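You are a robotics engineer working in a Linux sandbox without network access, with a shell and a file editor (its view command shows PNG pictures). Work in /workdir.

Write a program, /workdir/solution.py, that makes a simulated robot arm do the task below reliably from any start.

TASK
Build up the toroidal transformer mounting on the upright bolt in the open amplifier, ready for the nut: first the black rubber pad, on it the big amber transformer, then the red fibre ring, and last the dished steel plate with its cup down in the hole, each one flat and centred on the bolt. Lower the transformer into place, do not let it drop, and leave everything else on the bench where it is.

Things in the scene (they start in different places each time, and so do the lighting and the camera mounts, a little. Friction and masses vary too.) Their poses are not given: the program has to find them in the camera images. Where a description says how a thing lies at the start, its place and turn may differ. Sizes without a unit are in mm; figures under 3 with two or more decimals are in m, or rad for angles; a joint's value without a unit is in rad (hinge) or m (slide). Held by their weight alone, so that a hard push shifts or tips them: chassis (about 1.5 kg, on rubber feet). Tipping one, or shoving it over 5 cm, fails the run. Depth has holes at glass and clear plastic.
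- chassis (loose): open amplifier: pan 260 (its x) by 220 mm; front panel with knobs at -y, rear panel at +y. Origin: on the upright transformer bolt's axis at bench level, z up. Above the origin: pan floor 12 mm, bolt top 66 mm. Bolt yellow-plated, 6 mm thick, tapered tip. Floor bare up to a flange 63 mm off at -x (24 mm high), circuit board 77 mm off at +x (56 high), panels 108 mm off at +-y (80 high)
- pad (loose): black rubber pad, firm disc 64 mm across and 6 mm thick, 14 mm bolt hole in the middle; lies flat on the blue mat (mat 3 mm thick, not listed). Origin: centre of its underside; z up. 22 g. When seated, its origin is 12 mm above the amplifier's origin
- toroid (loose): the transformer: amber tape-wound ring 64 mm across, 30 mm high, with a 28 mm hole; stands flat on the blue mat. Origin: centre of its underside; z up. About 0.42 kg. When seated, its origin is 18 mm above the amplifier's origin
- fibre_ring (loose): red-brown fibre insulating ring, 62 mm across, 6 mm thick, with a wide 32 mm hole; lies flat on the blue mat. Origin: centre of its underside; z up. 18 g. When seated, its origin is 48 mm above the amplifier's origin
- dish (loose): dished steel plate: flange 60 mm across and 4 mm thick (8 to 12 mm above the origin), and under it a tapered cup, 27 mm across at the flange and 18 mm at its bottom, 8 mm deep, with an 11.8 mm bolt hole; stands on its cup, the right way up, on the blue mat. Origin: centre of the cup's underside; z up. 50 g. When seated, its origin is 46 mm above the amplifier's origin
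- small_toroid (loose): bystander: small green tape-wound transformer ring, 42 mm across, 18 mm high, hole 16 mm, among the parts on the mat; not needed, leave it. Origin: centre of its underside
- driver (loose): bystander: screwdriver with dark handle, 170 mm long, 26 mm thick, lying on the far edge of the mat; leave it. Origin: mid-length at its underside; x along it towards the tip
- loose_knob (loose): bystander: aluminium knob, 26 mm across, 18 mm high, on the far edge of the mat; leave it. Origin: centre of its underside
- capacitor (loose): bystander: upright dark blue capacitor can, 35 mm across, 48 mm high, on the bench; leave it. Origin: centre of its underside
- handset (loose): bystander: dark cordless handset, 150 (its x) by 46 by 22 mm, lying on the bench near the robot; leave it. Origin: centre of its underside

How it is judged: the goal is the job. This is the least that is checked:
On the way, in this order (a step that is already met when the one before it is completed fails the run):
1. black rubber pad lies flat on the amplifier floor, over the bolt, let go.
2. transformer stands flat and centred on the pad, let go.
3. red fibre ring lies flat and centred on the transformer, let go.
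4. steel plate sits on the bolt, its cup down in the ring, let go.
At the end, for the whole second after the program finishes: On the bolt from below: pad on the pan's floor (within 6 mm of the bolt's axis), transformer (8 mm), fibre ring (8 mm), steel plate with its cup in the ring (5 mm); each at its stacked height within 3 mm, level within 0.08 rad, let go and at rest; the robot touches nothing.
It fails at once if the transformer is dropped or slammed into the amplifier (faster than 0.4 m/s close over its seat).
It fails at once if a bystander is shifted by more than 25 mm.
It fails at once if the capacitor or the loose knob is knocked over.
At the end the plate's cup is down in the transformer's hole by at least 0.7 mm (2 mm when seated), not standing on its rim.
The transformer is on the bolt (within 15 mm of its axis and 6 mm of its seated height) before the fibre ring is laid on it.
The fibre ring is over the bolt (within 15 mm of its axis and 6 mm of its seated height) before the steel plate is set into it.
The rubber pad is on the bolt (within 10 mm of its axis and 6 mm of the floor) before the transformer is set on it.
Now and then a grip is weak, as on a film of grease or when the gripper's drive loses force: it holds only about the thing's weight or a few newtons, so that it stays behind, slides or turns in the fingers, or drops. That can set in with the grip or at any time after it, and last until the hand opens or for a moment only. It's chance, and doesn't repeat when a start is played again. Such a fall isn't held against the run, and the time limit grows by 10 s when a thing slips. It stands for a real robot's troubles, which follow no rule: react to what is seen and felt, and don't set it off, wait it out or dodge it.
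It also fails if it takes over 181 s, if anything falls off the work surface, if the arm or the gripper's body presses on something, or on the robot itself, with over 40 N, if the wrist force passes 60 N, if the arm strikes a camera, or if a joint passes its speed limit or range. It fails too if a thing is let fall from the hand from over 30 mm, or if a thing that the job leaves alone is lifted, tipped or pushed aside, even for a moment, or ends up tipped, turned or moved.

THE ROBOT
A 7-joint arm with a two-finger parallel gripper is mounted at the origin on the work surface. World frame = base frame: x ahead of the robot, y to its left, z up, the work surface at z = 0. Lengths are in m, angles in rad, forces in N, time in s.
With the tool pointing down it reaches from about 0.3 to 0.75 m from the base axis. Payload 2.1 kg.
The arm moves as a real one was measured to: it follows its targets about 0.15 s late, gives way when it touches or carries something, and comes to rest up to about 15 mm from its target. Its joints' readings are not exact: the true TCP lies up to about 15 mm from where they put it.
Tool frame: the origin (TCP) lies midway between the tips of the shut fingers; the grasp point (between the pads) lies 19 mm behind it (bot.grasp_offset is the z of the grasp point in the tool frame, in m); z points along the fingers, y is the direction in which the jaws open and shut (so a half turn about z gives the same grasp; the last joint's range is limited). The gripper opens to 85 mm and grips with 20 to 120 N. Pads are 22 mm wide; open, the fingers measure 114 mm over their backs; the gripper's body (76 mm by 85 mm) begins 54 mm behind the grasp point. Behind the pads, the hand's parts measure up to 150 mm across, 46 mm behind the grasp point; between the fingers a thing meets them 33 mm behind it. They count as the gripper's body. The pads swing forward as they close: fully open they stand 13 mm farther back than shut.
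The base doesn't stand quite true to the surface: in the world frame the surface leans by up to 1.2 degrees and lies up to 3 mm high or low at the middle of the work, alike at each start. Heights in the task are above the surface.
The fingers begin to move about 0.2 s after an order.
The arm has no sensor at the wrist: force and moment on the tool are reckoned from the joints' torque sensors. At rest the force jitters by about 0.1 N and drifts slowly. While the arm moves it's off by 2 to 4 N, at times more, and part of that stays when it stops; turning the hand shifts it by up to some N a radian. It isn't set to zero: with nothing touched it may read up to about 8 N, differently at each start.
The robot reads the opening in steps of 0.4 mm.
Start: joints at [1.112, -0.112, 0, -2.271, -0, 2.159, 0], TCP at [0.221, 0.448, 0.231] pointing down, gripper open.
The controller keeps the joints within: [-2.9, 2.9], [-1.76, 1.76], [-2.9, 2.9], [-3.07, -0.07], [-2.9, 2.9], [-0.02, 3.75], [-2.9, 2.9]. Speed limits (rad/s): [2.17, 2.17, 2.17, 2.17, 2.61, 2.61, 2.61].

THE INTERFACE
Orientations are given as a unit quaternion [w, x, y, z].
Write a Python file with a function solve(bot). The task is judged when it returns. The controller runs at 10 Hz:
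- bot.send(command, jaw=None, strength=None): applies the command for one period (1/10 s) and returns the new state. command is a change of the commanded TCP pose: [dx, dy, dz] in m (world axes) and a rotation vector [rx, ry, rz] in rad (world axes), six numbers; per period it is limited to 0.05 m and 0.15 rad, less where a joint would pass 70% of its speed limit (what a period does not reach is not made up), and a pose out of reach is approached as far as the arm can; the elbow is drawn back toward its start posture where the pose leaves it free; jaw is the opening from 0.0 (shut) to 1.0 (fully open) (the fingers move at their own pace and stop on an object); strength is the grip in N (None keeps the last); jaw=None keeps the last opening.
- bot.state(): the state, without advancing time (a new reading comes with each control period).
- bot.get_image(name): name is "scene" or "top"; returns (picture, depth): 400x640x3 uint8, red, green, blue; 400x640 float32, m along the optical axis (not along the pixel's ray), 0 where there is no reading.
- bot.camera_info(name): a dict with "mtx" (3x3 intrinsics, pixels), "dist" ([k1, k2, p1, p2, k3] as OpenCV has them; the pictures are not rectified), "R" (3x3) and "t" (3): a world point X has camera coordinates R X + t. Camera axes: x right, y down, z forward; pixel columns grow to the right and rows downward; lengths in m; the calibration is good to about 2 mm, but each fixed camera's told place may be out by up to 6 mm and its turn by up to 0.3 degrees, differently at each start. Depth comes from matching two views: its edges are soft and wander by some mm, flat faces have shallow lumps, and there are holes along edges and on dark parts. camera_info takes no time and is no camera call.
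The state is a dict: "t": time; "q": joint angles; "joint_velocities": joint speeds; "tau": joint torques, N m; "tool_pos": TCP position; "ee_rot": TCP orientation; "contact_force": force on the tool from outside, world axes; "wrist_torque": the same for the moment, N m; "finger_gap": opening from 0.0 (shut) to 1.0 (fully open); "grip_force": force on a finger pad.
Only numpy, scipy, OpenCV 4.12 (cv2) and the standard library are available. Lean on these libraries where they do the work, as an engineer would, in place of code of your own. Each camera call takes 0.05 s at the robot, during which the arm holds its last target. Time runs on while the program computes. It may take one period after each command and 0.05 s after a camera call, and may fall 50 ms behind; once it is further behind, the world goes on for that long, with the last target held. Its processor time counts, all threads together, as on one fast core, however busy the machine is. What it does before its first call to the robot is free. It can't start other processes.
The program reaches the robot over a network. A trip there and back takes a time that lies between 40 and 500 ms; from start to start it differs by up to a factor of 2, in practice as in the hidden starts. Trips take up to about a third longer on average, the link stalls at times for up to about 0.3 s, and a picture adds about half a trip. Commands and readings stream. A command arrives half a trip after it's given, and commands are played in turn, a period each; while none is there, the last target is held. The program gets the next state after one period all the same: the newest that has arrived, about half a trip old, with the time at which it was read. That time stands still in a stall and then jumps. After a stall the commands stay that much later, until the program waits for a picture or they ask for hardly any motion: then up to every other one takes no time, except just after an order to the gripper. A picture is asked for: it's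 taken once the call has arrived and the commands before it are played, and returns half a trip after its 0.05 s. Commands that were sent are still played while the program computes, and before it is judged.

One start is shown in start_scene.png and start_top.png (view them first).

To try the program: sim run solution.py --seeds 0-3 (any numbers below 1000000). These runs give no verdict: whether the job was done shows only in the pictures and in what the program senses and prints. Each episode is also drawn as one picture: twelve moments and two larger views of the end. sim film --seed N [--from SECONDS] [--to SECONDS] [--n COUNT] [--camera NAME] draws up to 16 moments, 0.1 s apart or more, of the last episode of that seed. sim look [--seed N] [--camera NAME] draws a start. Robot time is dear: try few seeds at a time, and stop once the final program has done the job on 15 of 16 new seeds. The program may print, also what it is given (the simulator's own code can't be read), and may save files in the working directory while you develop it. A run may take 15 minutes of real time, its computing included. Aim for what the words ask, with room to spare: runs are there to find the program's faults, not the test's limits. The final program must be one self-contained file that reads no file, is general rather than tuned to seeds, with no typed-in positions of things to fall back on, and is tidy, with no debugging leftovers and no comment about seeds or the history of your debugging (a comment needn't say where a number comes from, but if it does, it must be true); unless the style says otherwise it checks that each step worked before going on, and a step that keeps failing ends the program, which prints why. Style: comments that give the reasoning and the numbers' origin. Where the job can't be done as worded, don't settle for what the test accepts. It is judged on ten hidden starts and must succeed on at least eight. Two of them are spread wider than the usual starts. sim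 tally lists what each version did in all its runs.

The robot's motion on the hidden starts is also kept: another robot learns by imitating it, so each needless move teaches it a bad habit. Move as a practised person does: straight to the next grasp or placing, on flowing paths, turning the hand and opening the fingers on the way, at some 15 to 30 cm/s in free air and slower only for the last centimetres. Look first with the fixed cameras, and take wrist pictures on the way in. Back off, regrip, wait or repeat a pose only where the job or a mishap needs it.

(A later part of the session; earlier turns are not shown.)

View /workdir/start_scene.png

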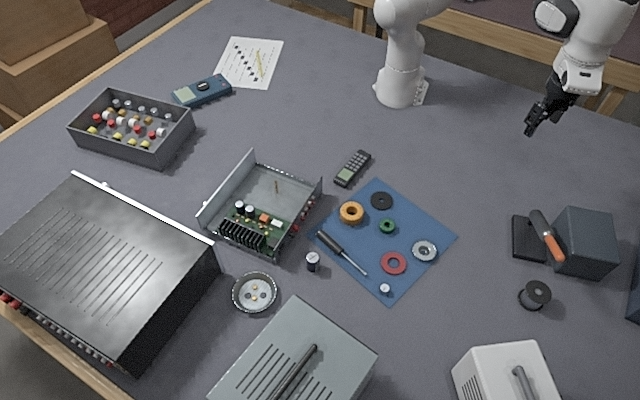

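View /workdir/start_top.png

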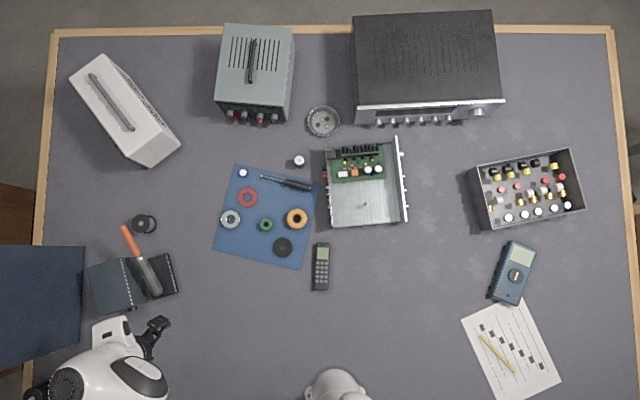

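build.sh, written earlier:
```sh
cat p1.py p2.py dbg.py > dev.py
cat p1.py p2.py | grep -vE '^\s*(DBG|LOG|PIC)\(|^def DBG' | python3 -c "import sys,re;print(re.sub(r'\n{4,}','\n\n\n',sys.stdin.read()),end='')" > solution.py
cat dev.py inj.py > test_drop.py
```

```bash
cd /workdir && cat p1.py
```

```bash
cd /workdir && cat p2.py | head -330
```

```bash
cd /workdir && cat p2.py | tail -n +331; cat t6.py; cat build.sh
```

```text
"""Stack pad, transformer, fibre ring and dished plate on the amplifier's bolt.

The holes leave as little as 2.9 mm round the bolt, while the joint readings may
be 15 mm out and each camera 6 mm or more. So the bolt, the parts and the hand
are all measured with the same camera, whose own error then cancels. That is the
oblique "scene" camera, which can see under the hand. The "top" camera tells
which thing is which. Heights are settled by touch.

Two frames are used. "Bench" is the scene camera's world, levelled so that the
surface is z = 0. "Arm" is the world as the calibrated joints have it. Near any
one place they differ by a shift, which is measured there. Units: m, rad, N, s.
"""
from collections import Counter, deque
from contextlib import suppress
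from copy import copy
from dataclasses import dataclass

import cv2
import numpy as np
from scipy import ndimage
from scipy.optimize import least_squares, minimize
from scipy.spatial import KDTree
from scipy.spatial.transform import Rotation


@dataclass(frozen=True)
class Part:
    name: str
    colour: str
    radius: float
    hole: float      # radius of the opening in the top face
    height: float    # underside to top face
    rim: float       # height of the outer wall, which the fingers hold
    seat: float      # underside above the bench when stacked
    weight: float
    grip: float
    dip: float       # how much too low the soft-edged depth reads the face in the hand
    blunt: float = 0.  # how far rounded edges lie inside the sharp corners


# Sizes and weights are the task's. The light parts are held by the very tips of
# the fingers, which a hard squeeze would splay, so their grip is gentle. The dips
# were measured against heights known by touch.
PAD = Part("rubber pad", "black", .032, .007, .006, .006, .012, .22, 30, .0005)
TOROID = Part("transformer", "amber", .032, .014, .030, .030, .018, 4.1, 60, .002, .001)
RING = Part("fibre ring", "red", .031, .016, .006, .006, .048, .18, 30, .0015)
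DISH = Part("steel plate", "steel", .030, .0135, .012, .004, .046, .5, 30, .002)
PARTS = (PAD, TOROID, RING, DISH)

# From the task: heights above the bench, and the jaws' stroke.
MAT_TOP, PAN_FLOOR, BOLT_TOP, PANEL_TOP = .003, .012, .066, .080
STROKE = .085

UP = np.array([0., 0., 1.])


class Mishap(Exception):
    """A step did not work; the message says why."""


def unit(v):
    return v / np.linalg.norm(v, axis=-1, keepdims=True)


def flat_distance(a, b):
    return np.linalg.norm(a[..., :2] - b[..., :2], axis=-1)


def circle(n):
    """n level unit vectors, evenly spread."""
    angles = np.linspace(0, 2 * np.pi, n, endpoint=False)
    return np.c_[np.cos(angles), np.sin(angles), np.zeros(n)]


def least(distances, enough):
    """The smallest distance, up to `enough`; two are passed over as possible noise."""
    return np.sort(np.r_[distances, [enough] * 3])[2]


def tilt_onto(normal):
    """The least rotation that takes the vertical onto `normal`."""
    return Rotation.from_quat([*np.cross(UP, normal), 1 + normal[2]])


# ---------------------------------------------------------------- cameras

@dataclass
class Face:
    """The top face of a part, in the bench frame."""
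    centre: np.ndarray
    normal: np.ndarray

    @property
    def tilt(self):
        return np.arccos(min(self.normal[2], 1.))


class Camera:
    """A fixed camera, with its pose in the bench frame and its latest picture."""

    def __init__(self, bot, name):
        self.bot, self.name = bot, name
        info = bot.camera_info(name)
        self.mtx, self.dist, self.R = (np.array(info[k], float) for k in ("mtx", "dist", "R"))
        self.origin = -np.array(info["t"], float) @ self.R
        pixels = np.dstack(np.meshgrid(np.arange(640.), np.arange(400.)))
        rays = cv2.undistortPoints(pixels.reshape(-1, 1, 2), self.mtx, self.dist)
        self.rays = np.dstack([rays.reshape(pixels.shape), np.ones(pixels.shape[:2])])
        self.rgb = self.xyz = None

    def look(self):
        picture, depth = self.bot.get_image(self.name)
        self.rgb = picture.astype(np.float32)
        depth = np.where(depth > 0, depth, np.nan)
        self.xyz = (self.rays * depth[..., None]) @ self.R + self.origin

    def move(self, rotation, old, new):
        """Correct the pose by `rotation` and the shift that takes `old` to `new`."""
        turn = rotation.as_matrix().T
        self.R = self.R @ turn
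        self.origin = (self.origin - old) @ turn + new
        self.xyz = (self.xyz - old) @ turn + new

    def project(self, points):
        """Pixels of bench points."""
        seen = ((points - self.origin) @ self.R.T).reshape(-1, 3)
        pixels = cv2.projectPoints(seen, np.zeros(3), np.zeros(3), self.mtx, self.dist)[0]
        return pixels.reshape(*points.shape[:-1], 2)

    def at_height(self, point, z):
        """Slide `point` along its line of sight to the height z."""
        ray = point - self.origin
        return self.origin + ray * ((z - self.origin[2]) / ray[..., 2])[..., None]

    def pixel_at_height(self, row, col, z):
        return self.at_height(self.origin + self.rays[row, col] @ self.R, z)

    def points_near(self, centre, radius):
        """Depth points and their colours in the picture patch round a ball."""
        col, row = self.project(centre).astype(int)
        n = int(1.3 * radius * self.mtx[0, 0] / ((centre - self.origin) @ self.R[2])) + 1
        patch = np.s_[max(row - n, 0):max(row + n, 0), max(col - n, 0):max(col + n, 0)]
        valid = np.isfinite(self.xyz[patch][..., 2])
        return self.xyz[patch][valid], self.rgb[patch][valid]

    def in_reach(self):
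        """Mask of the pixels that show the bench ahead of the arm, as far as it reaches."""
        reach = np.hypot(self.xyz[..., 0], self.xyz[..., 1])
        mask = (reach > .25) & (reach < .80) & (self.xyz[..., 0] > .15)
        return cv2.morphologyEx(mask.astype(np.uint8), cv2.MORPH_CLOSE, np.ones((9, 9))) > 0

    def heights(self):
        """Height per pixel, smoothed, with the small holes filled."""
        z = self.xyz[..., 2].astype(np.float32)
        weight = cv2.GaussianBlur(np.isfinite(z).astype(np.float32), (0, 0), 1)
        return cv2.GaussianBlur(np.nan_to_num(z), (0, 0), 1) / (weight + 1e-6)

    def level(self):
        """Fit a plane to the bare bench and make it z = 0."""
        bare = self.in_reach() & ~mat_outline(self)
        points = self.xyz[bare & (np.abs(self.xyz[..., 2]) < .03)][::3]
        middle = np.median(points, axis=0)
        design = np.c_[points[:, :2] - middle[:2], np.ones(len(points))]
        plane = np.array([0, 0, middle[2]])
        # The band narrows to twice the depth noise, measured as 2.2 mm.
        for band in (.010, .007, .005, .0045, .0045, .0045):
            near = np.abs(points[:, 2] - design @ plane) < band
            plane = np.linalg.lstsq(design[near], points[near, 2], rcond=None)[0]
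        self.move(tilt_onto(unit(np.r_[-plane[:2], 1])).inv(),
                  np.r_[middle[:2], plane[2]], np.r_[middle[:2], 0])


def sample(image, pixels):
    """Bilinear values of a one-channel image at (..., 2) pixel positions."""
    return ndimage.map_coordinates(image, [pixels[..., 1], pixels[..., 0]], order=1)


def has_colour(rgb, colour):
    """Mask of the pixels of a named colour; the bounds are wide, as the light varies."""
    hsv = cv2.cvtColor(rgb.reshape(1, -1, 3), cv2.COLOR_RGB2HSV).reshape(rgb.shape)
    hue, sat, value = np.moveaxis(hsv, -1, 0)
    if colour == "blue":
        return (hue > 190) & (hue < 235) & (sat > .24)
    # Glare adds white, which lowers the saturation but leaves the chroma.
    chroma = sat * value
    if colour == "amber":
        return (hue > 17) & (hue < 60) & (chroma > 25)
    red = ((hue > 325) | (hue < 14)) & (chroma > 18)
    if colour == "red":
        return red
    grey = (chroma < 14 + .08 * value) & ~red
    return grey & (value < 170 if colour == "black" else value > 60)


def mat_outline(cam):
    """Mask of the blue mat together with what lies on it."""
    blue = has_colour(cam.rgb, "blue") & cam.in_reach() & ~(cam.xyz[..., 2] > .025)
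    blue = cv2.morphologyEx(blue.astype(np.uint8), cv2.MORPH_OPEN, np.ones((3, 3)))
    outlines = cv2.findContours(blue, cv2.RETR_EXTERNAL, cv2.CHAIN_APPROX_SIMPLE)[0]
    mask = np.zeros_like(blue)
    if outlines:
        cv2.fillConvexPoly(mask, cv2.convexHull(max(outlines, key=cv2.contourArea)), 1)
    return mask > 0


def match_cameras(top, scene):
    """Shift and turn the top camera's world until its colour edges lie on the scene camera's."""
    z = top.heights()
    # Only what lies flat on the bench looks alike from both cameras.
    flat_above, flat_aslant = (cv2.erode((np.abs(h) < .007).astype(np.float32), np.ones((5, 5)))
                               for h in (z, scene.heights()))
    for blur in (4, 1.2):  # coarse first, as the cameras may differ by 25 mm
        above, aslant = (np.log(cv2.GaussianBlur(cam.rgb + 20, (0, 0), blur)
                                / cv2.GaussianBlur(cam.rgb + 20, (0, 0), 2 * blur)) for cam in (top, scene))
        rows, cols = np.nonzero(flat_above * np.linalg.norm(above, axis=2) > .02)
        rows, cols = (index[::len(index) // 3000 + 1] for index in (rows, cols))
        points = top.pixel_at_height(rows, cols, z[rows, cols])
        shared = sample(flat_aslant, scene.project(points)) > .9
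        points, wanted = points[shared], above[rows, cols][shared]
        middle = points.mean(axis=0)

        def motion(x):
            """For a shift x[:2] in mm and a turn x[2] in mrad."""
            return Rotation.from_rotvec(UP * x[2] / 1000), middle, middle + np.r_[x[:2] / 1000, 0]

        def misfit(x):
            turn, old, new = motion(x)
            pixels = scene.project(turn.apply(points - old) + new)
            return 50 * np.ravel([sample(aslant[..., k], pixels) - wanted[:, k] for k in range(3)])

        top.move(*motion(least_squares(misfit, np.zeros(3), loss="soft_l1", ftol=1e-5, max_nfev=20).x))


# ---------------------------------------------------------------- parts

def spot_part(top, part, region, low, high):
    """Roughly the centre of a part's top face, sought in a region and band of heights.

    Each pixel is tried as the centre. A direction votes for it if the part's
    colour lies just inside the rim, and another colour or lower ground just
    outside. Being raised all round breaks ties with flat look-alikes.
    """
    z = top.heights()
    coloured = has_colour(top.rgb, part.colour) & (z > low) & (z < high)
    scale = top.mtx[0, 0] / (top.origin[2] - .02)
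    votes, score = np.zeros((2, *z.shape), np.float32)
    ways = circle(16)[:, :2]
    for way in ways:
        (inside, z_in), (outside, z_out) = (
            [np.roll(image, np.rint(-way * r * scale).astype(int), (0, 1)) for image in (coloured, z)]
            for r in (part.radius - .008, part.radius + .008))
        raised = z_in - z_out > .5 * min(part.height, .012)
        votes += inside & (raised | ~outside)
        score += inside & raised
    score = cv2.GaussianBlur(score + votes, (0, 0), 1) * region
    row, col = np.unravel_index(score.argmax(), score.shape)
    if not region[row, col] or votes[row, col] < .6 * len(ways):
        raise Mishap(f"the {part.name} is nowhere to be seen")
    ring = ways * (part.radius - .009) * scale + (col, row)
    return top.pixel_at_height(row, col, np.median(sample(z, ring)))


def face_points(cam, part, face, jaw_axis=None):
    """Depth points and colours on a top face, clear of its soft edges and the fingers."""
    points, colours = cam.points_near(face.centre, part.radius)
    offsets = points - face.centre
    above = offsets @ face.normal
    # Choosing by where the ray meets the face keeps depth noise out of the choice.
    rays = unit(points - cam.origin)
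    offsets = offsets - rays * (above / (rays @ face.normal))[:, None]
    radius = np.linalg.norm(offsets, axis=1)
    within = (radius > part.hole + .004) & (radius < part.radius - .004)
    if jaw_axis is not None:
        within &= np.abs(offsets @ jaw_axis) < part.radius - .007
    good = within & (np.abs(above) < .007)
    if good.sum() < max(20, .5 * within.sum()):
        raise Mishap(f"the {cam.name} camera does not see the {part.name} where it should be")
    return points[good], colours[good]


def fit_plane(cam, part, face, jaw_axis=None):
    """Correct a face's range and tilt from the depth, keeping its line of sight."""
    points, _ = face_points(cam, part, face, jaw_axis)
    # Inverse range is linear in the ray's direction on a plane, and only range is noisy.
    rays = points - cam.origin
    ranges = np.linalg.norm(rays, axis=1)
    normal = -unit(np.linalg.lstsq(unit(rays), 1 / ranges, rcond=None)[0])
    # The depth's lumps feign small tilts on so small a face.
    if normal[2] > np.cos(.13):
        normal = UP
    sight = face.centre - cam.origin
    return Face(cam.origin + sight * np.mean(rays @ normal) / (sight @ normal), normal)


def fit_outline(cam, part, face, jaw_axis=None):
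    """Slide a face in its plane until the part's outline lies on the picture's edges."""
    axes = tilt_onto(face.normal).as_matrix().T[:2]
    ways = circle(48)[:, :2] @ axes
    if jaw_axis is not None:
        ways = ways[np.abs(ways @ jaw_axis) < .88]
    sight = cam.origin - face.centre
    slant = ways @ sight / (face.normal @ sight)  # positive on the camera's side
    outer, inner = part.radius - part.blunt, part.hole + part.blunt
    # Circles as (radius, depth under the face, visible stretch). An edge that is
    # rounded, or black on black, shows only where the surface turns out of sight.
    crisp = part in (RING, DISH)
    circles = [(outer, part.blunt, (slant < .1) | crisp),
               (inner, part.blunt, (slant > -.1) | crisp)]
    # The transformer's foot is clear only in the air: the pad's edge can pass for it.
    if part is not TOROID or jaw_axis is not None:
        circles.append((outer, part.rim - part.blunt, slant > .1))
    if part in (PAD, RING):
        circles.append((inner, part.rim, slant < -.4))
    outline = np.vstack([face.centre + r * ways[seen] - down * face.normal for r, down, seen in circles])
    lengths = np.concatenate([np.full(seen.sum(), r) for r, _, seen in circles])
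    ways = np.vstack([ways[seen] for _, _, seen in circles])
    across = .6 * unit(cam.project(outline + .001 * ways) - cam.project(outline))
    # Stretches hidden by something nearer, such as the hand, get no say.
    ranges = np.nan_to_num((cam.xyz - cam.origin) @ cam.R[2], nan=9.)
    nearest = sample(cv2.erode(ranges, np.ones((3, 3))), cam.project(outline))
    lengths = lengths * (nearest > (outline - cam.origin) @ cam.R[2] - .02)
    shift = np.zeros(3)
    for step in (.001, .0002):
        shifts = shift + np.mgrid[-5:6, -5:6].reshape(2, -1).T * step @ axes
        pixels = cam.project(outline + shifts[:, None])
        edge = np.linalg.norm([sample(plane, pixels + across) - sample(plane, pixels - across)
< truncated lines 327-341 >
... have slid or swung between the pads.

    The jaws centre it along their axis. The other three freedoms are searched for
    the pose that puts most depth points on its face and outer wall.
    """
    points, _ = cam.points_near(expected, .055)
    side = unit(np.cross(jaw_axis, UP))
    x, y, z = np.float32(np.array([side, jaw_axis, UP]) @ (points - expected).T)
    near = (np.abs(x) < .05) & (np.abs(y) < part.radius - .006) & (np.abs(z + .008) < .035)
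    x, y, z = x[near], y[near], z[near]
    slides = np.float32(np.mgrid[-.012:.0121:.003, -.024:.0101:.002].reshape(2, -1))
    dx, dz = x - slides[0, :, None], z - slides[1, :, None]
    best, face = 40, None
    for swing in np.arange(-.75, .76, .15, dtype=np.float32):
        cos, sin = np.cos(swing), np.sin(swing)
        radius, above = np.hypot(cos * dx - sin * dz, y), sin * dx + cos * dz
        on_face = (np.abs(above) < .003) & (radius < part.radius) & (radius > part.hole)
        on_wall = (np.abs(radius - part.radius + .002) < .003) & (above < 0) & (above > -part.rim)
        # Other things being equal, it has stayed as it was gripped.
        support = (on_face | on_wall).sum(axis=1) * (1 - .2 * abs(swing) - 8 * np.hypot(*slides))
        if support.max() > best:
            best = support.max()
            face = Face(expected + slides[:, support.argmax()] @ (side, UP), cos * UP + sin * side)
    if face is None:
        raise Mishap(f"the {part.name} is not in the hand")
    return measure_face(cam, part, face, jaw_axis)


# ---------------------------------------------------------------- bolt and hand

BOLT_MIDDLE = (PAN_FLOOR + BOLT_TOP) / 2


def spot_bolt(top, scene):
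    """Roughly the bolt's middle: a thin upright thing, to both cameras, amid bare pan floor.

    Its colour is no safe guide, since glare on the floor can bleach it.
    """
    floor = (np.abs(top.heights() - PAN_FLOOR) < .005) & top.in_reach()
    # 29 pixels are about 90 mm; the floor is bare for 63 mm or more round the bolt.
    rows, cols = np.nonzero(cv2.blur(floor.astype(np.float32), (29, 29)) > .88)
    if not len(rows):
        raise Mishap("the amplifier's floor is nowhere to be seen")
    places = top.pixel_at_height(rows, cols, BOLT_MIDDLE)
    rods = places[:, None] + np.outer(np.linspace(-.022, .022, 7), UP)
    score, standing = 1., []
    for cam in (top, scene):
        # A median filter wipes out thin things and keeps edges.
        thin = np.linalg.norm(cam.rgb - cv2.medianBlur(cam.rgb.astype(np.uint8), 7), axis=2)
        score = score * np.sqrt(sample(cv2.GaussianBlur(thin, (0, 0), .8), cam.project(rods))).mean(axis=1)
        standing.append(cam.xyz[np.abs(cam.xyz[..., 2] - BOLT_MIDDLE - .005) < .022])
    # There must also be depth points standing clear of the floor.
    support = KDTree(np.vstack(standing)[:, :2]).query_ball_point(places[:, :2], .009, return_length=True)
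    best = np.argmax(score * np.minimum(support + 1, 8))
    DBG('spot',support[best],score[best],np.max(score[flat_distance(places,places[best])>.02]),np.max(support[flat_distance(places,places[best])>.03]))
    if support[best] < 3:
        raise Mishap("the bolt is nowhere to be seen")
    return places[best]


def fit_bolt(cam, rough):
    """The bolt's middle to a fraction of a pixel, by fitting a blurred upright rod.

    Brightness and yellowness are fitted together, each weighted by how well a rod
    explains it. The pictures' colour is more blurred than their brightness.
    """
    rod = rough + np.outer(np.linspace(PAN_FLOOR, BOLT_TOP, 27) - BOLT_MIDDLE, UP)
    middle = np.rint(cam.project(rough)).astype(int)
    pixels = middle + np.mgrid[-15:16, -15:16].reshape(2, -1).T
    pixels = pixels[np.linalg.norm(pixels[:, None] - cam.project(rod), axis=2).min(axis=1) < 4.5]
    rgb = cam.rgb[pixels[:, 1], pixels[:, 0]]
    channels = ((rgb.mean(axis=1), .6), (rgb @ (.5, .5, -1), 1.4))

    def misfit(shift):
        gaps = np.sum((pixels[:, None] - cam.project(rod + np.r_[shift, 0])) ** 2, axis=2)
        total = 0.
        for values, blur in channels:
            design = np.c_[np.exp(-gaps / (2 * blur ** 2)).sum(axis=1), pixels - middle, np.ones(len(pixels))]
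            total += np.log(np.var(design @ np.linalg.lstsq(design, values, rcond=None)[0] - values) + .1)
        return total

    fit = minimize(misfit, np.zeros(2), method="Nelder-Mead",
                   options=dict(initial_simplex=[[0, 0], [.002, 0], [0, .002]], xatol=1e-4, fatol=1e-2))
    return rough + np.r_[fit.x, 0]


def measure_hand(cam, tcp, axis):
    """The level shift from `tcp` to where the camera sees the TCP.

    Two stretches of the hand are round about the tool's axis: the gripper's base
    and the neck of the wrist. Their heights and radii were read off depth pictures.
    """
    points, _ = cam.points_near(tcp - .2 * axis, .09)
    local = tilt_onto(-axis).inv().apply(points - tcp)
    base, neck = np.abs(local[:, 2] - .150) < .010, np.abs(local[:, 2] - .243) < .014
    keep = (base | neck) & (np.hypot(local[:, 0], local[:, 1]) < .075)
    local, radius = local[keep], np.where(base, .0375, .0412)[keep]
    if len(local) < 120:
        raise Mishap("the scene camera does not see the hand")

    def gaps(shift):
        """In mm, for a shift in mm."""
        return 1000 * (flat_distance(local, shift / 1000) - radius)

    shift = least_squares(gaps, np.zeros(2), loss="soft_l1").x
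    shift = least_squares(gaps, shift, loss="arctan", f_scale=3).x
    DBG('hand',shift,len(local),base[keep].sum(),np.sum(np.abs(gaps(shift)) < 4))
    if np.sum(np.abs(gaps(shift)) < 4) < 120:
        raise Mishap("the scene camera does not make out the hand")
    return shift / 1000


class Bench:
    """What the cameras know of the bench: the bolt and the loose parts."""

    def __init__(self, bot):
        self.top, self.scene = Camera(bot, "top"), Camera(bot, "scene")
        for cam in (self.top, self.scene):
            cam.look()
            cam.level()
        match_cameras(self.top, self.scene)
        self.faces = {}    # where each part was last seen
        self.vacated = []  # places emptied since the top picture was taken
        self.find_parts()
        self.match_parts()
        self.first_heights = self.top.heights()
        rough = spot_bolt(self.top, self.scene)
        above, aslant = fit_bolt(self.top, rough), fit_bolt(self.scene, rough)
        if flat_distance(above, aslant) > .012:
            raise Mishap("the two cameras do not agree on where the bolt is")
        # Across its view the scene camera is sharp; along it the top camera has more say.
        along = unit((self.scene.origin - aslant) * (1, 1, 0))
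        DBG('bolt',aslant*1e3,(above-aslant)@along*1e3,np.cross(along,above-aslant)[2]*1e3)
        self.bolt = aslant + .6 * along * ((above - aslant) @ along)
        # With the hand turned so, that camera looks through between the fingers.
        self.view_yaw = np.arctan2(along[1], along[0])

    def find_parts(self):
        """Find the parts on the mat, the most distinct first."""
        # Glare may hide some of the mat's blue, so its outline is widened by about 0.13 m.
        region = cv2.dilate(mat_outline(self.top).astype(np.uint8), np.ones((81, 81))) > 0
        for part in (TOROID, RING, PAD, DISH):
            z = MAT_TOP + part.height
            rough = spot_part(self.top, part, region, .75 * z - .0015, z + .0035)
            self.faces[part] = fit_outline(self.top, part, Face(self.top.at_height(rough, z), UP))
            region &= ~(flat_distance(self.top.xyz, rough) < .045)

    def match_parts(self):
        """Finish matching the cameras on the thin parts, whose heights are known exactly."""
        shifts = []
        for part in (PAD, RING, DISH):
            above = self.faces[part].centre
            with suppress(Mishap):  # hidden from the scene camera: the others will do
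                aslant = measure_face(self.scene, part, self.faces[part]).centre
                shifts.append(self.scene.at_height(aslant, above[2]) - above)
        DBG('match',np.array(shifts)[:,:2].ravel()*1e3)
        if shifts:
            shift = np.median(shifts, axis=0)
            self.top.move(Rotation.identity(), 0, shift)
            for face in self.faces.values():
                face.centre += shift

    def find_again(self, part):
        """Find a part in the top camera's latest picture after a mishap."""
        top = self.top
        # It is near where it last lay, or else where something new has turned up.
        z = top.heights()
        risen = cv2.blur((z - self.first_heights > .003).astype(np.float32), (17, 17)) > .3
        places = top.pixel_at_height(*np.indices(z.shape), z)
        region = (risen & top.in_reach()) | (flat_distance(places, self.faces[part].centre) < .04)
        face = measure_face(top, part, Face(spot_part(top, part, region, .003, BOLT_TOP + .04), UP))
        # What it lies on gives its height better than its own narrow face does.
        around = np.abs(flat_distance(places, face.centre) - part.radius - .014) < .006
        ground = part.seat if flat_distance(face.centre, self.bolt) < .015 else np.median(z[around])
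        DBG('found',face.centre*1e3,face.tilt*1e3,ground*1e3)
        if part is DISH and ground < .016 and face.centre[2] - ground < .006:
            raise Mishap("the steel plate lies upside down")
        if abs(face.centre[2] - ground - part.height) < .004:
            face = Face(top.at_height(face.centre, ground + part.height), UP)
        self.faces[part], self.vacated = face, []

    def see_at(self, cam, part, centre):
        """The part's face, if the latest picture shows it lying flat at about `centre`."""
        try:
            face = measure_face(cam, part, Face(centre, UP))
            _, colours = face_points(cam, part, face)
        except Mishap:
            return None
        DBG('see',cam.name,part.name,(cam.at_height(face.centre,centre[2])-centre)[:2]*1e3,(face.centre[2]-centre[2])*1e3,face.tilt*1e3,100*has_colour(colours, part.colour).mean())
        # Soft edges make a narrow face read low, so its colour has to be right as well.
        if (-.002 - 2 * part.dip < face.centre[2] - centre[2] < .003 and face.tilt < .15
                and has_colour(colours, part.colour).mean() > .6):
            return Face(cam.at_height(face.centre, centre[2]), UP)
        return None

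    def is_seated(self, cam, part):
        """Whether the latest picture shows the part flat, centred and at its stacked height."""
        face = self.see_at(cam, part, np.r_[self.bolt[:2], part.seat + part.height])
        if face is None:
            return False
        self.faces[part] = face
        if part is DISH:
            # Flat at this height, it is on the bolt. Its 18 mm cup bottom misses the transformer's
            # 28 mm hole if they are 5 mm apart. That is checked only across the line of sight,
            # since along it the ring's edge can pass for the grey plate's.
            across = unit(np.cross(UP, cam.origin - face.centre))
            return abs((face.centre - self.faces[TOROID].centre) @ across) < .005
        return flat_distance(face.centre, self.bolt) < (.0045 if part is TOROID else .006)

    def target(self, part):
        """Where a part's axis belongs: on the bolt, leaning to the transformer if it rests on that."""
        if part in (PAD, TOROID):
            return self.bolt[:2]
        return self.bolt[:2] + .4 * (self.faces[TOROID].centre - self.bolt)[:2]

    def neighbours(self, part):
        """Points on whatever stands near a loose part or over it, from the centre of its face."""
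        top, centre = self.top, self.faces[part].centre
        z = top.heights()
        rows, cols = np.nonzero((z > centre[2] - part.height + .0045) & (z < PANEL_TOP + .04))
        things = top.pixel_at_height(rows, cols, z[rows, cols])
        # The part's own edge is smeared outward, the more the higher it is.
        away = np.minimum(flat_distance(things, centre), flat_distance(top.at_height(things, centre[2]), centre))
        own = away < part.radius + .002 + .22 * part.height
        # Within its outline, only what is both higher and of another colour is not the part.
        colours = top.rgb[rows, cols]
        if own.any():
            alike = np.linalg.norm(colours - np.median(colours[own], axis=0), axis=1) < 35
            own &= alike | (away < part.hole + .005) | ((things - centre) @ self.faces[part].normal < .003)
        things = things[~own & (away < .12)]
        for gone in self.vacated:
            things = things[flat_distance(top.at_height(things, gone[2]), gone) > .04]
        # The thin parts hardly show in the depth, so their known rims are added.
        rims = [self.faces[other].centre + other.radius * circle(48) for other in (PAD, RING)
                if PARTS.index(other) > PARTS.index(part)]
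        return np.vstack([things, *rims]) - centre

    def plan_grasp(self, part, gap):
        """The hand's yaw for gripping a part, and how to slide the part before lifting it."""
        face, things = self.faces[part], self.neighbours(part)
        # Half sizes of the hand, across and along the jaws: fingers low down, linkage higher up.
        half = np.where(things[:, 2:] + part.height < .04, (.012, gap / 2 + .015), (.020, .075))

        def hand_room(yaw, slide, enough):
            outside = np.abs((things - slide) @ Rotation.from_rotvec(yaw * UP).as_matrix())[:, :2] - half
            return least(np.linalg.norm(np.maximum(outside, 0), axis=1) + np.minimum(outside.max(axis=1), 0), enough)

        def yaw_merit(yaw):
            """Room first, then little turning; a leaning part is taken across its level diameter."""
            askew = abs(face.normal @ (-np.sin(yaw), np.cos(yaw), 0))
            return hand_room(yaw, 0, .012) - .002 * abs(yaw - self.view_yaw) - .05 * askew

        yaws = self.view_yaw + np.arange(-1.6, 1.61, .1)
        # The last joint stands at about bearing - yaw and must stay within 2.9.
        yaw = max(yaws[np.abs(np.arctan2(face.centre[1], face.centre[0]) - yaws) < 2.5], key=yaw_merit)

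        # A thin part can lie partly under the screwdriver's shaft, and would lift it.
        over = things[:, 2] > .003
        if part not in (PAD, RING) or face.centre[2] > .012 or face.tilt \
                or least(flat_distance(things[over], UP), 1) > part.radius + .004:
            return yaw, np.zeros(3)

        def slide_merit(slide):
            """Get out from under it by the shortest way that pushes nothing else."""
            room = flat_distance(things, slide) - part.radius
            return (least(room[over], .008) + least(room[~over], .004) + hand_room(yaw, slide, .004)
                    - .1 * np.linalg.norm(slide))

        return yaw, max((length * way for length in np.arange(.004, .035, .003) for way in circle(16)), key=slide_merit)


def DBG(*a): print(*[np.round(x,1) if isinstance(x,(np.ndarray,float)) else x for x in a])
```

```text


# ---------------------------------------------------------------- arm

# Modified Denavit-Hartenberg rows (a, d, twist in quarter turns) of the Franka arm,
# and flange to TCP; together they reproduce the reported pose from the joint angles.
LINKS = ((0, .333, 0), (0, 0, -1), (0, .316, 1), (.0825, 0, 1), (-.0825, .384, -1), (0, 0, 1), (.088, .107, 1))
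TOOL_LENGTH = .1734

# True minus reported joint angles, and the turn that levels the bench. Both were
# fitted to camera sightings and touches of the hand, and were alike at each start.
JOINT_OFFSETS = np.array([.0049, .0075, 0, -.0049, .020, -.0036, 0])
BASE_LEAN = np.array([.0043, -.0051, 0])
BASE_HEIGHT = -.0035

# The arm behaves as springs, at the joints and at the flange, pulling against dry
# friction in the joints. Friction (N m) and the hand's uncompensated weight were
# estimated from a logged run with these stiffnesses. Friction is set a little low,
# since too much makes the hand overshoot.
JOINT_STIFFNESS = np.diag([40, 30, 50, 25, 35, 25, 10])
FLANGE_STIFFNESS = np.diag([400, 400, 400, 15, 15, 15])
FRICTION = np.array([.48, .85, .48, .62, .6, 1.05, .45])
HAND_WEIGHT = 1.5

PERIOD = .1
CRUISE = .28       # level speed in free air
CREEP = .018       # speed of meeting a surface
TOUCH_FORCE = 3.0  # above the 1 N or so by which the force wanders in a slow descent
ERROR_CAP = np.array([.003, .003, .003, .015, .015, .015])  # keeps the feedback from winding up


def jacobians(q):
    """Jacobians of the flange and of the TCP."""
    turn, place, axes, origins = np.eye(3), np.zeros(3), [], []
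    for (a, d, twist), angle in zip(LINKS, q):
        place = place + a * turn[:, 0]
        turn = turn @ Rotation.from_euler("XZ", [twist * np.pi / 2, angle]).as_matrix()
        place = place + d * turn[:, 2]
        axes.append(turn[:, 2])
        origins.append(place)
    return [np.hstack([np.cross(axes, point - origins), axes]).T
            for point in (place, place + TOOL_LENGTH * turn[:, 2])]


def pointing_down(yaw):
    return Rotation.from_euler("xz", [np.pi, yaw])


def tip_setback(gap):
    """How far behind the TCP the fingertips stand: the pads swing on 57 mm links."""
    return .057 - np.sqrt(.057 ** 2 - (gap / 2 - .005) ** 2)


def ease(u):
    u = np.clip(u, 0, 1)
    return u * u * (3 - 2 * u)


def land(u):
    """Like ease, with a long soft end, so that the springy arm arrives without ringing."""
    u = np.clip(u, 0, 1)
    return 1 - (1 - u) ** 4 * (1 + 4 * u)


def cruise(t, duration, ramp):
    """Share of a path covered at time t: ease in over `ramp`, hold the speed, ease out."""
    def area(t):
        u = np.clip(t / ramp, 0, 1)
        return ramp * (u ** 3 - u ** 4 / 2) + np.maximum(t - ramp, 0)
    return (area(t) - area(t - duration + ramp)) / (duration - ramp)


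class Arm:
    """Makes the TCP follow a wanted pose, in spite of friction and sag."""

    def __init__(self, bot):
        self.bot = bot
        self.read(bot.state())
        self.goal, self.goal_turn = self.position, self.turn
        self.load = 0.
        self.held = self.taken_at = None
        self.jaw = self.grip = None
        self.drag = np.zeros(7)  # share of each joint's friction pushed against, -1 to 1
        self.trim = np.zeros(6)  # integrated error that this model leaves
        # At the start the arm hangs 1.5 mm below its target.
        self.sent = self.goal - self.misreading[:3] + .0015 * UP
        self.sent_turn = Rotation.from_rotvec(-self.misreading[3:]) * self.turn
        self.read_at = self.state["t"]
        # A command shows in the readings some four periods later (link and arm lag).
        self.recent = deque([(self.goal, self.goal_turn)] * 5, maxlen=5)

    def read(self, state):
        """Take in a state, with the pose corrected by the calibration."""
        self.state, self.gap = state, state["finger_gap"] * STROKE
        self.jacobians = _, tcp = jacobians(state["q"])
        self.speed = np.linalg.norm(tcp[:3] @ state["joint_velocities"])
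        told = np.array(state["tool_pos"])
        self.misreading = tcp @ JOINT_OFFSETS + np.r_[np.cross(BASE_LEAN, told) + BASE_HEIGHT * UP, BASE_LEAN]
        self.position = told + self.misreading[:3]
        self.turn = Rotation.from_rotvec(self.misreading[3:]) * Rotation.from_quat(np.roll(state["ee_rot"], -1))

    def step(self, goal=None, turn=None, free=True):
        """Spend one period heading for a pose. Errors are worked off only when `free` of contact."""
        goal = self.goal if goal is None else np.array(goal)
        turn = self.goal_turn if turn is None else turn
        flange, tcp = self.jacobians
        motion = np.r_[goal - self.goal, (turn * self.goal_turn.inv()).as_rotvec()]

        # Lag is not error: only what lies beyond all the recent goals counts.
        errors = [np.r_[p - self.position, (r * self.turn.inv()).as_rotvec()] for p, r in self.recent]
        fresh, self.read_at = self.state["t"] > self.read_at, self.state["t"]
        error = (free and fresh) * np.clip(0, np.min(errors, axis=0), np.max(errors, axis=0))
        error = np.clip(error, -ERROR_CAP, ERROR_CAP)
        # The gains are low because of the delay; the trim fades as the arm moves elsewhere.
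        self.trim += .08 * error - self.trim * min(5 * np.linalg.norm(motion[:2]), 1)

        # Friction is taken up fully once a joint has a few mrad to go. Height error is
        # left out: reversing the joints for it would throw the hand sideways.
        self.drag = np.clip(self.drag + np.linalg.pinv(tcp) @ (motion + .45 * error * (1, 1, 0, 1, 1, 1)) / .004, -1, 1)
        torque = FRICTION * self.drag + HAND_WEIGHT * flange[2] + self.load * tcp[2]
        stiffness = JOINT_STIFFNESS + flange.T @ FLANGE_STIFFNESS @ flange
        lead = tcp @ np.linalg.solve(stiffness, torque) + self.trim - self.misreading

        shift = goal + lead[:3] - self.sent
        spin = (Rotation.from_rotvec(lead[3:]) * turn * self.sent_turn.inv()).as_rotvec()
        # Stay inside the controller's limits, as what it cuts off is not made up.
        shift *= .045 / max(np.linalg.norm(shift), .045)
        spin *= .13 / max(np.linalg.norm(spin), .13)
        self.read(self.bot.send(np.r_[shift, spin], jaw=self.jaw, strength=self.grip))
        self.sent, self.sent_turn = self.sent + shift, Rotation.from_rotvec(spin) * self.sent_turn
        self.goal, self.goal_turn = goal, turn
        self.recent.append((goal, turn))
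        LOG(self)
        if self.held and self.gap < 2 * self.held.radius - .015:
            lost, self.held, self.load = self.held, None, 0.
            raise Mishap(f"the {lost.name} slipped out of the fingers")
        # A weak grip felt early is renewed; later on, the nearest safe place is the seat.
        if self.held and self.state["grip_force"] < .3 * self.grip and flat_distance(goal, self.taken_at) < .04:
            self.taken_at = np.full(3, np.inf)
            raise Mishap(f"the grip on the {self.held.name} is weak")

    def travel(self, goal, turn, clear=0., gap=None):
        """One arch to `goal`: the rise to `clear`, the crossing and the descent overlap."""
        start, start_turn = self.goal, self.goal_turn
        spin = (turn * start_turn.inv()).as_rotvec()
        peak = max(clear, start[2], goal[2])
        rise, fall = peak - start[2], peak - goal[2]
        rise_time, fall_time = max(2.6 * np.sqrt(rise), PERIOD), .7 + 5 * fall
        steady = max(flat_distance(start, goal) / CRUISE, np.linalg.norm(spin) / .9)
        ramp = min(.25 + .5 * steady, .5)
        cross_time = ramp + max(steady, ramp)
        # The crossing eases in and out, so the hand leaves and arrives almost vertically.
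        cross_start = .35 * rise_time
        fall_start = max(cross_start + cross_time - .3 - 5 * max(peak - clear, 0), 0)
        end = max(cross_start + cross_time, rise_time, (fall_start + fall_time) * (fall > 0))
        for t in np.arange(PERIOD, end + PERIOD, PERIOD):
            share = cruise(t - cross_start, cross_time, ramp)
            place = start + share * (goal - start)
            place[2] = start[2] + rise * ease(t / rise_time) - fall * land((t - fall_start) / fall_time)
            if gap is not None and share > .2:
                self.jaw = gap / STROKE
            self.step(place, Rotation.from_rotvec(share * spin) * start_turn)

    def look(self, cam):
        """Take a picture as soon as the arm is slow enough for it to match the readings."""
        for _ in range(8):
            if self.speed < .04 and np.linalg.norm(self.position - self.goal) < .01:
                break
            self.step()
        cam.look()
        self.read(self.bot.state())
        PIC(self,cam)

    def descend(self, xy, gate, tolerance, due, lowest):
        """Go down over `xy` until something is touched (True) or `lowest` is reached (False).

        The height `gate` is passed only once the TCP is within `tolerance` of xy.
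        The speed falls to a creep by the height `due`, where contact is expected.
        """
        start = self.goal
        slide_time = .2 + flat_distance(start, xy) / .04
        forces = deque([self.state["contact_force"][2]], maxlen=10)
        z, speed, lined_up, arrived = start[2], 0., False, 0
        for t in np.arange(PERIOD, 15, PERIOD):
            # The tolerance widens with time, so friction cannot hold the job up for long.
            lined_up |= flat_distance(self.position, xy) < tolerance * max(1, t + .3)
            speed = min(speed + .02, .06, max(3 * (z - due), CREEP))
            if not lined_up:
                speed = min(speed, max(2.5 * (z - gate), 0))
            z = max(z - speed * PERIOD, lowest)
            self.step(np.r_[start[:2] + ease(t / slide_time) * (xy[:2] - start[:2]), z])
            force, height = self.state["contact_force"][2], self.position[2]
            # A touch well before it is due has to be plainer to be believed.
            needed = TOUCH_FORCE if height < due + .008 else 1.7 * TOUCH_FORCE
            if force - np.median(forces) > needed and self.speed < .6 * max(speed, CREEP):
                return True
            forces.append(force)
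            arrived += z <= lowest
            if arrived and (height < lowest + .004 or arrived > 10):
                return height > lowest + .008
        raise Mishap("the arm does not get to where it is sent")


# ---------------------------------------------------------------- the job

SPARE_GAP = .016  # the jaws open this much wider than a part: 8 mm of room each side


class Offset:
    """Arm frame minus bench frame, per axis, learnt as the job goes on.

    A Gaussian process, about 12 mm in size and changing by about 1.5 mm in 100 mm:
    loose enough to take up the joints' whole error should their calibration be off.
    """

    def __init__(self):
        self.samples = [[], [], []]

    def note(self, place, axis, value):
        self.samples[axis].append((*place[:2], value))

    def at(self, place):
        def covariance(a, b):
            return .012 ** 2 * np.exp(-flat_distance(a, b) ** 2 / (2 * .8 ** 2))

        offset = np.zeros(3)
        for axis, noise in enumerate((.001, .001, .0004)):
            if self.samples[axis]:
                known = np.array(self.samples[axis])
                among = covariance(known[:, None], known) + noise ** 2 * np.eye(len(known))
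                offset[axis] = covariance(known, place) @ np.linalg.solve(among, known[:, 2])
        return offset


class Job:
    CARRY = PANEL_TOP + .03  # height of the TCP on the way between mat and bolt
    TRIES = 4

    def __init__(self, bot):
        self.bench = Bench(bot)
        self.arm = Arm(bot)
        self.offset = Offset()
        self.home = self.arm.position
        self.grasp_turn = self.slide = None
        self.underside = self.forward = 0.  # the held part's origin from the TCP: up, and along tool x

    def to_arm(self, place, z):
        return np.r_[place[:2], z] + self.offset.at(place)

    def travel(self, place, z, turn, gap=None):
        self.arm.travel(self.to_arm(place, z), turn, self.to_arm(self.bench.bolt, self.CARRY)[2], gap)

    def sight_hand(self):
        """Take a scene picture and note where it shows the hand."""
        arm = self.arm
        arm.look(self.bench.scene)
        offset = self.offset.at(arm.position)
        try:
            shift = measure_hand(self.bench.scene, arm.position - offset, arm.turn.apply(UP))
        except Mishap:
            if self.offset.samples[0]:
                return  # the earlier sightings will do
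            raise
        for axis in (0, 1):
            self.offset.note(arm.position, axis, offset[axis] - shift[axis])

    def approach(self, part):
        """Bring the open hand over a part and see where it really is."""
        centre, gap = self.bench.faces[part].centre, 2 * part.radius + SPARE_GAP
        # Until the first touch the hand's height may be 18 mm out.
        margin = .012 if self.offset.samples[2] else .025
        yaw, self.slide = self.bench.plan_grasp(part, gap)
        self.grasp_turn = pointing_down(yaw)
        self.travel(centre, max(centre[2] + margin, .032), self.grasp_turn, gap)
        self.sight_hand()

    def pick(self, part):
        """Grip a part by its rim, and note where it sits in the hand."""
        arm, face = self.arm, self.bench.faces[part]
        ground = face.centre[2] - part.height
        wide, shut = tip_setback(arm.gap), tip_setback(2 * part.radius)
        base = self.to_arm(face.centre, ground)
        doubt = .003 if self.offset.samples[2] else .012
        gate = base[2] + part.height - wide + doubt + .003
        if part in (PAD, RING) and ground < .02 and not face.tilt:
            # Only 6 mm to hold: feel for the ground, then rise as the closing pads swing down.
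            if not arm.descend(base, gate, .0025, base[2] - wide + doubt / 2, base[2] - wide - .03):
                raise Mishap(f"found no ground beside the {part.name}")
            touch = arm.position[2]
            DBG('touch',part.name,(touch+wide-base[2])*1e3,(arm.position-base)[:2]*1e3)
            if touch + wide - base[2] > 2 * doubt + .002:
                raise Mishap(f"a finger came down on something beside the {part.name}")
            base[2] = touch + wide
            self.offset.note(face.centre, 2, base[2] - ground)
            level = base[2] - shut - .001
            arm.step(np.r_[base[:2], touch + .001], free=False)
        else:
            # The transformer is held deep, so it can slide a long way and stay in the hand.
            # The tips reach just under the plate's flange, as they will meet the ring below it.
            # Taking a part from the stack, they must not reach down to the part beneath.
            tips = {TOROID: .008, DISH: .006 if ground < .02 else .009}.get(part, .002) - .01 * face.tilt
            # The arm will settle about as far below its goal as it has just now.
            level = base[2] + tips - shut + np.clip(.8 * (arm.goal[2] - arm.position[2]), 0, .004)
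            if arm.descend(base, gate, .0025, level, level) and arm.position[2] > level + part.rim / 2:
                raise Mishap(f"a finger came down on something beside the {part.name}")
        arm.jaw, arm.grip = 0., part.grip
        for _ in range(20):
            before, read_at = arm.gap, arm.state["t"]
            arm.step(np.r_[base[:2], level], free=False)
            stopped = arm.state["t"] > read_at and before - arm.gap < .001
            if arm.gap < 2 * part.radius + .003 and (stopped or arm.state["grip_force"] > .8 * part.grip):
                break
        DBG('grip',arm.gap*1e3,arm.state['grip_force'],'tips',(arm.position[2]+shut-base[2])*1e3,(arm.position-base)[:2]*1e3)
        if abs(arm.gap - 2 * part.radius) > .01:
            raise Mishap(f"the fingers did not close on the {part.name}")
        arm.held, arm.load, arm.taken_at = part, part.weight, base
        self.underside = base[2] - arm.position[2]
        # The closing jaws centre it along their axis, but not across.
        self.forward = (base - arm.position) @ arm.turn.apply([1, 0, 0])
        if self.slide.any():
            DBG('slide',self.slide*1e3)
            arm.travel(np.r_[base[:2], arm.position[2]] + self.slide, arm.goal_turn)

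    def sight_held(self, part):
        """Take a scene picture and measure the face of the part in the hand."""
        arm, scene = self.arm, self.bench.scene
        self.sight_hand()
        expected = (arm.position - self.offset.at(arm.position)
                    + arm.turn.apply([self.forward, 0, -self.underside - part.height]))
        face = measure_held(scene, part, expected, arm.turn.apply([0, 1, 0]))
```

```text
        seen = scene.at_height(face.centre, face.centre[2] + part.dip)
        DBG('held',part.name,(scene.at_height(face.centre,expected[2])-expected)[:2]*1e3,(seen[2]-expected[2])*1e3,face.tilt*1e3)
        if face.tilt or abs(seen[2] - expected[2]) > .0035 or flat_distance(seen, expected) > .007:
            return Face(seen, face.normal)  # it has moved in the fingers
        # Otherwise joints and picture are each good to a millimetre or two, and are blended.
        seen = scene.at_height(seen, .7 * expected[2] + .3 * seen[2])
        trust = .5 if part.blunt else .65  # rounded edges are the hardest to place
        return Face(expected + trust * (seen - expected), UP)

    def place(self, part):
        """Carry the held part over the bolt, line it up by sight, lower it and let go."""
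        arm, bench = self.arm, self.bench
        self.travel(bench.bolt, BOLT_TOP + .016 - self.underside, pointing_down(bench.view_yaw))
        bench.vacated.append(bench.faces[part].centre)
        face = self.sight_held(part)
        if face.tilt > .2:
            # It sits askew in the fingers: level it as far as the amplifier's walls allow.
            righting = -tilt_onto(face.normal).as_rotvec() * min(1, .35 / face.tilt)
            arm.travel(arm.goal + .005 * UP, Rotation.from_rotvec(righting) * arm.goal_turn)
            face = self.sight_held(part)
        hover = arm.goal[2]
        along = np.array([np.cos(bench.view_yaw), np.sin(bench.view_yaw), 0])
        # Should the bolt be missed, it is most likely along the line of sight.
        for nudge in (0, .003, -.003):
            if nudge:
                arm.travel(np.r_[arm.goal[:2], hover], arm.goal_turn)
                face = self.sight_held(part)
            middle = face.centre - face.normal * part.height / 2
            seat = arm.position + np.r_[bench.target(part), part.seat + part.height / 2] - middle + nudge * along
            over_tip = seat[2] + BOLT_TOP - part.seat
            tolerance = .0013 if part in (PAD, DISH) else .004  # narrow holes and wide ones
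            DBG('move',(seat-arm.position)[:2]*1e3)
            touched = arm.descend(seat, over_tip + .004, tolerance, seat[2] + .002, seat[2] - .015)
            short = arm.position[2] - seat[2]
            DBG('down',touched,(arm.position-seat)*1e3,arm.state['t'])
            # Fingertips or a leaning rim may land first; the bolt's tip stops it 20 mm short or more.
            if short < .012:
                break
        else:
            raise Mishap(f"the {part.name} does not go over the bolt")
        pan_offset = arm.position[2] + self.underside - part.seat
        if part is PAD and touched and abs(short) < .003 and abs(pan_offset - self.offset.at(seat)[2]) < .008:
            self.offset.note(bench.bolt, 2, pan_offset)
        self.let_go(part)

    def let_go(self, part):
        """Stop pressing and open just enough to leave the part alone on the way up."""
        arm = self.arm
        arm.held, arm.load = None, 0.
        rest = np.r_[arm.goal[:2], arm.position[2]]
        arm.step(rest, free=False)
        arm.jaw = (2 * part.radius + SPARE_GAP) / STROKE
        for _ in range(12):
            arm.step(rest, free=False)
            if arm.gap > 2 * part.radius + .002:
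                break

    def rise(self):
        """Go straight up, far enough for the scene camera to see under the hand."""
        if self.arm.goal[2] < self.CARRY + .02:
            self.arm.travel(np.r_[self.arm.goal[:2], self.CARRY + .03], self.arm.goal_turn)

    def seated(self, part):
        """Check the stack in the last scene picture, and failing that from the top."""
        if self.bench.is_seated(self.bench.scene, part):
            return True
        top = copy(self.bench.top)  # the picture without the arm in it is kept for planning grasps
        self.arm.look(top)
        return self.bench.is_seated(top, part)

    def recover(self, part):
        """Empty the hand and find out where the part is now. True if it is in its seat."""
        arm, bench = self.arm, self.bench
        last = bench.faces[part].centre
        if arm.held:
            with suppress(Mishap):  # if it slips on the way back, the hand is empty as well
                rest = self.to_arm(last, last[2] - part.height - self.underside)
                if flat_distance(arm.goal, rest) > .05:
                    self.travel(last, last[2] + .035, self.grasp_turn)
                arm.descend(rest, rest[2] + .02, .004, rest[2] + .01, rest[2] - .015)
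                self.let_go(part)
        arm.jaw = (2 * part.radius + SPARE_GAP) / STROKE
        self.rise()
        arm.look(bench.scene)
        if bench.is_seated(bench.scene, part):
            return True
        face = bench.see_at(bench.scene, part, last)
        if face is not None and flat_distance(face.centre, last) < .008:
            bench.faces[part] = face
            return False
        # Look from above: first with the hand drawn in, then with the arm right out of the way.
        for retreat in (.3 * unit(arm.goal * (1, 1, 0)) + .2 * UP, self.home):
            arm.travel(retreat, pointing_down(bench.view_yaw))
            arm.look(bench.top)
            if bench.is_seated(bench.top, part):
                return True
            try:
                bench.find_again(part)
                return False
            except Mishap as why:
                if retreat is self.home:
                    raise Mishap(f"the {part.name} does not lie so that it can be picked up ({why})") from None

    def run(self):
        """Stack the parts. Each placing is checked in the picture taken before the next grasp."""
        done, checked, mishaps = 0, 0, Counter()
        while checked < len(PARTS):
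            try:
                if done < len(PARTS):
                    self.approach(PARTS[done])
                else:
                    self.rise()
                    self.arm.look(self.bench.scene)
                if checked < done and not self.seated(PARTS[checked]):
                    raise Mishap(f"the {PARTS[checked].name} is not seen in its seat")
                checked = done
                if done < len(PARTS):
                    self.pick(PARTS[done])
                    self.place(PARTS[done])
                    done += 1
            except Mishap as why:
                part = PARTS[checked]
                print(f"At {self.arm.state['t']:.1f} s: {why}.")
                mishaps[part] += 1
                if self.recover(part):
                    checked += 1
                elif mishaps[part] >= self.TRIES:
                    raise Mishap(f"{why}, at the last of {self.TRIES} tries") from None
                done = checked


def solve(bot):
    try:
        Job(bot).run()
        print("The stack is ready for the nut.")
    except Mishap as why:
        print(f"Stopped: {why}.")
import sys
from t2 import *
np.set_printoptions(precision=1,suppress=True,linewidth=200,sign=' ',floatmode='fixed')
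rows=[]
for f in sys.argv[1:]:
    I,L,P=pickle.load(open(f'data/r{f}.pkl','rb'))
    d={n+'_i':I[n] for n in I};d['top']=[P[0][1]];d['scene']=[P[1][1]];bot=B(d);b=Bench(bot);print(f,b.bolt*1e3,b.view_yaw)
    V=lambda v:Rotation.from_rotvec(-UP*b.view_yaw).apply(np.r_[v[:2],0])[:2]*1e3
    rel=[i for i in range(1,len(L)) if L[i]['tag']=='let_go' and L[i-1]['tag']!='let_go' and flat_distance(L[i]['tool_pos'],b.bolt)<.03]
    S=[p for p in P if p[0]=='scene'];row=[]
    for p,i in zip(PARTS,rel):
        l=L[i];n,r,s=[q for q in S if q[2]['t']<l['t']][-1]
        nx=[q for q in L if q['t']>s['t']][0];pv=[q for q in L if q['t']<s['t']][-1]
        d[n]=[r];b.scene.look();R=Rotation.from_quat(np.roll(s['ee_rot'],-1)).as_matrix()
        z=s['tool_pos'][2]-l['tool_pos'][2]+p.seat+p.height+(p is DISH)*.004
        h=measure_hand(b.scene,s['tool_pos']-.005*UP,R[:,2]);t=time.process_time()
        fc=measure_held(b.scene,p,np.r_[s['tool_pos'][:2]+h,z],R[:,1]);t=time.process_time()-t;c=b.scene.at_height(fc.centre,z);row.append(draw(b.scene,p,fc,40,6))
        d[n]=[[q for q in S if q[2]['t']>l['t']][0][1]];b.scene.look();g=b.see_at(b.scene,p,np.r_[b.bolt[:2],p.seat+p.height]) or Face(b.bolt,UP);row.append(draw(b.scene,p,g,40,6))
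        print(p.name[:6],'hand',V(h),'held',V(c-s['tool_pos']),'dz %.1f'%((fc.centre[2]-z)*1e3),'placed',V(g.centre-l['tool_pos']),'vs bolt',V(g.centre-b.bolt),'| moved before',V(s['tool_pos']-pv['tool_pos']),'after',V(nx['tool_pos']-s['tool_pos']),'%.2f %.2f'%(s['t']-pv['t'],t))
    rows.append(np.hstack((row*8)[:8]))
cv2.imwrite('o.png',np.vstack(rows))
cat p1.py p2.py dbg.py > dev.py
cat p1.py p2.py | grep -vE '^\s*(DBG|LOG|PIC)\(|^def DBG' | python3 -c "import sys,re;print(re.sub(r'\n{4,}','\n\n\n',sys.stdin.read()),end='')" > solution.py
cat dev.py inj.py > test_drop.py
```

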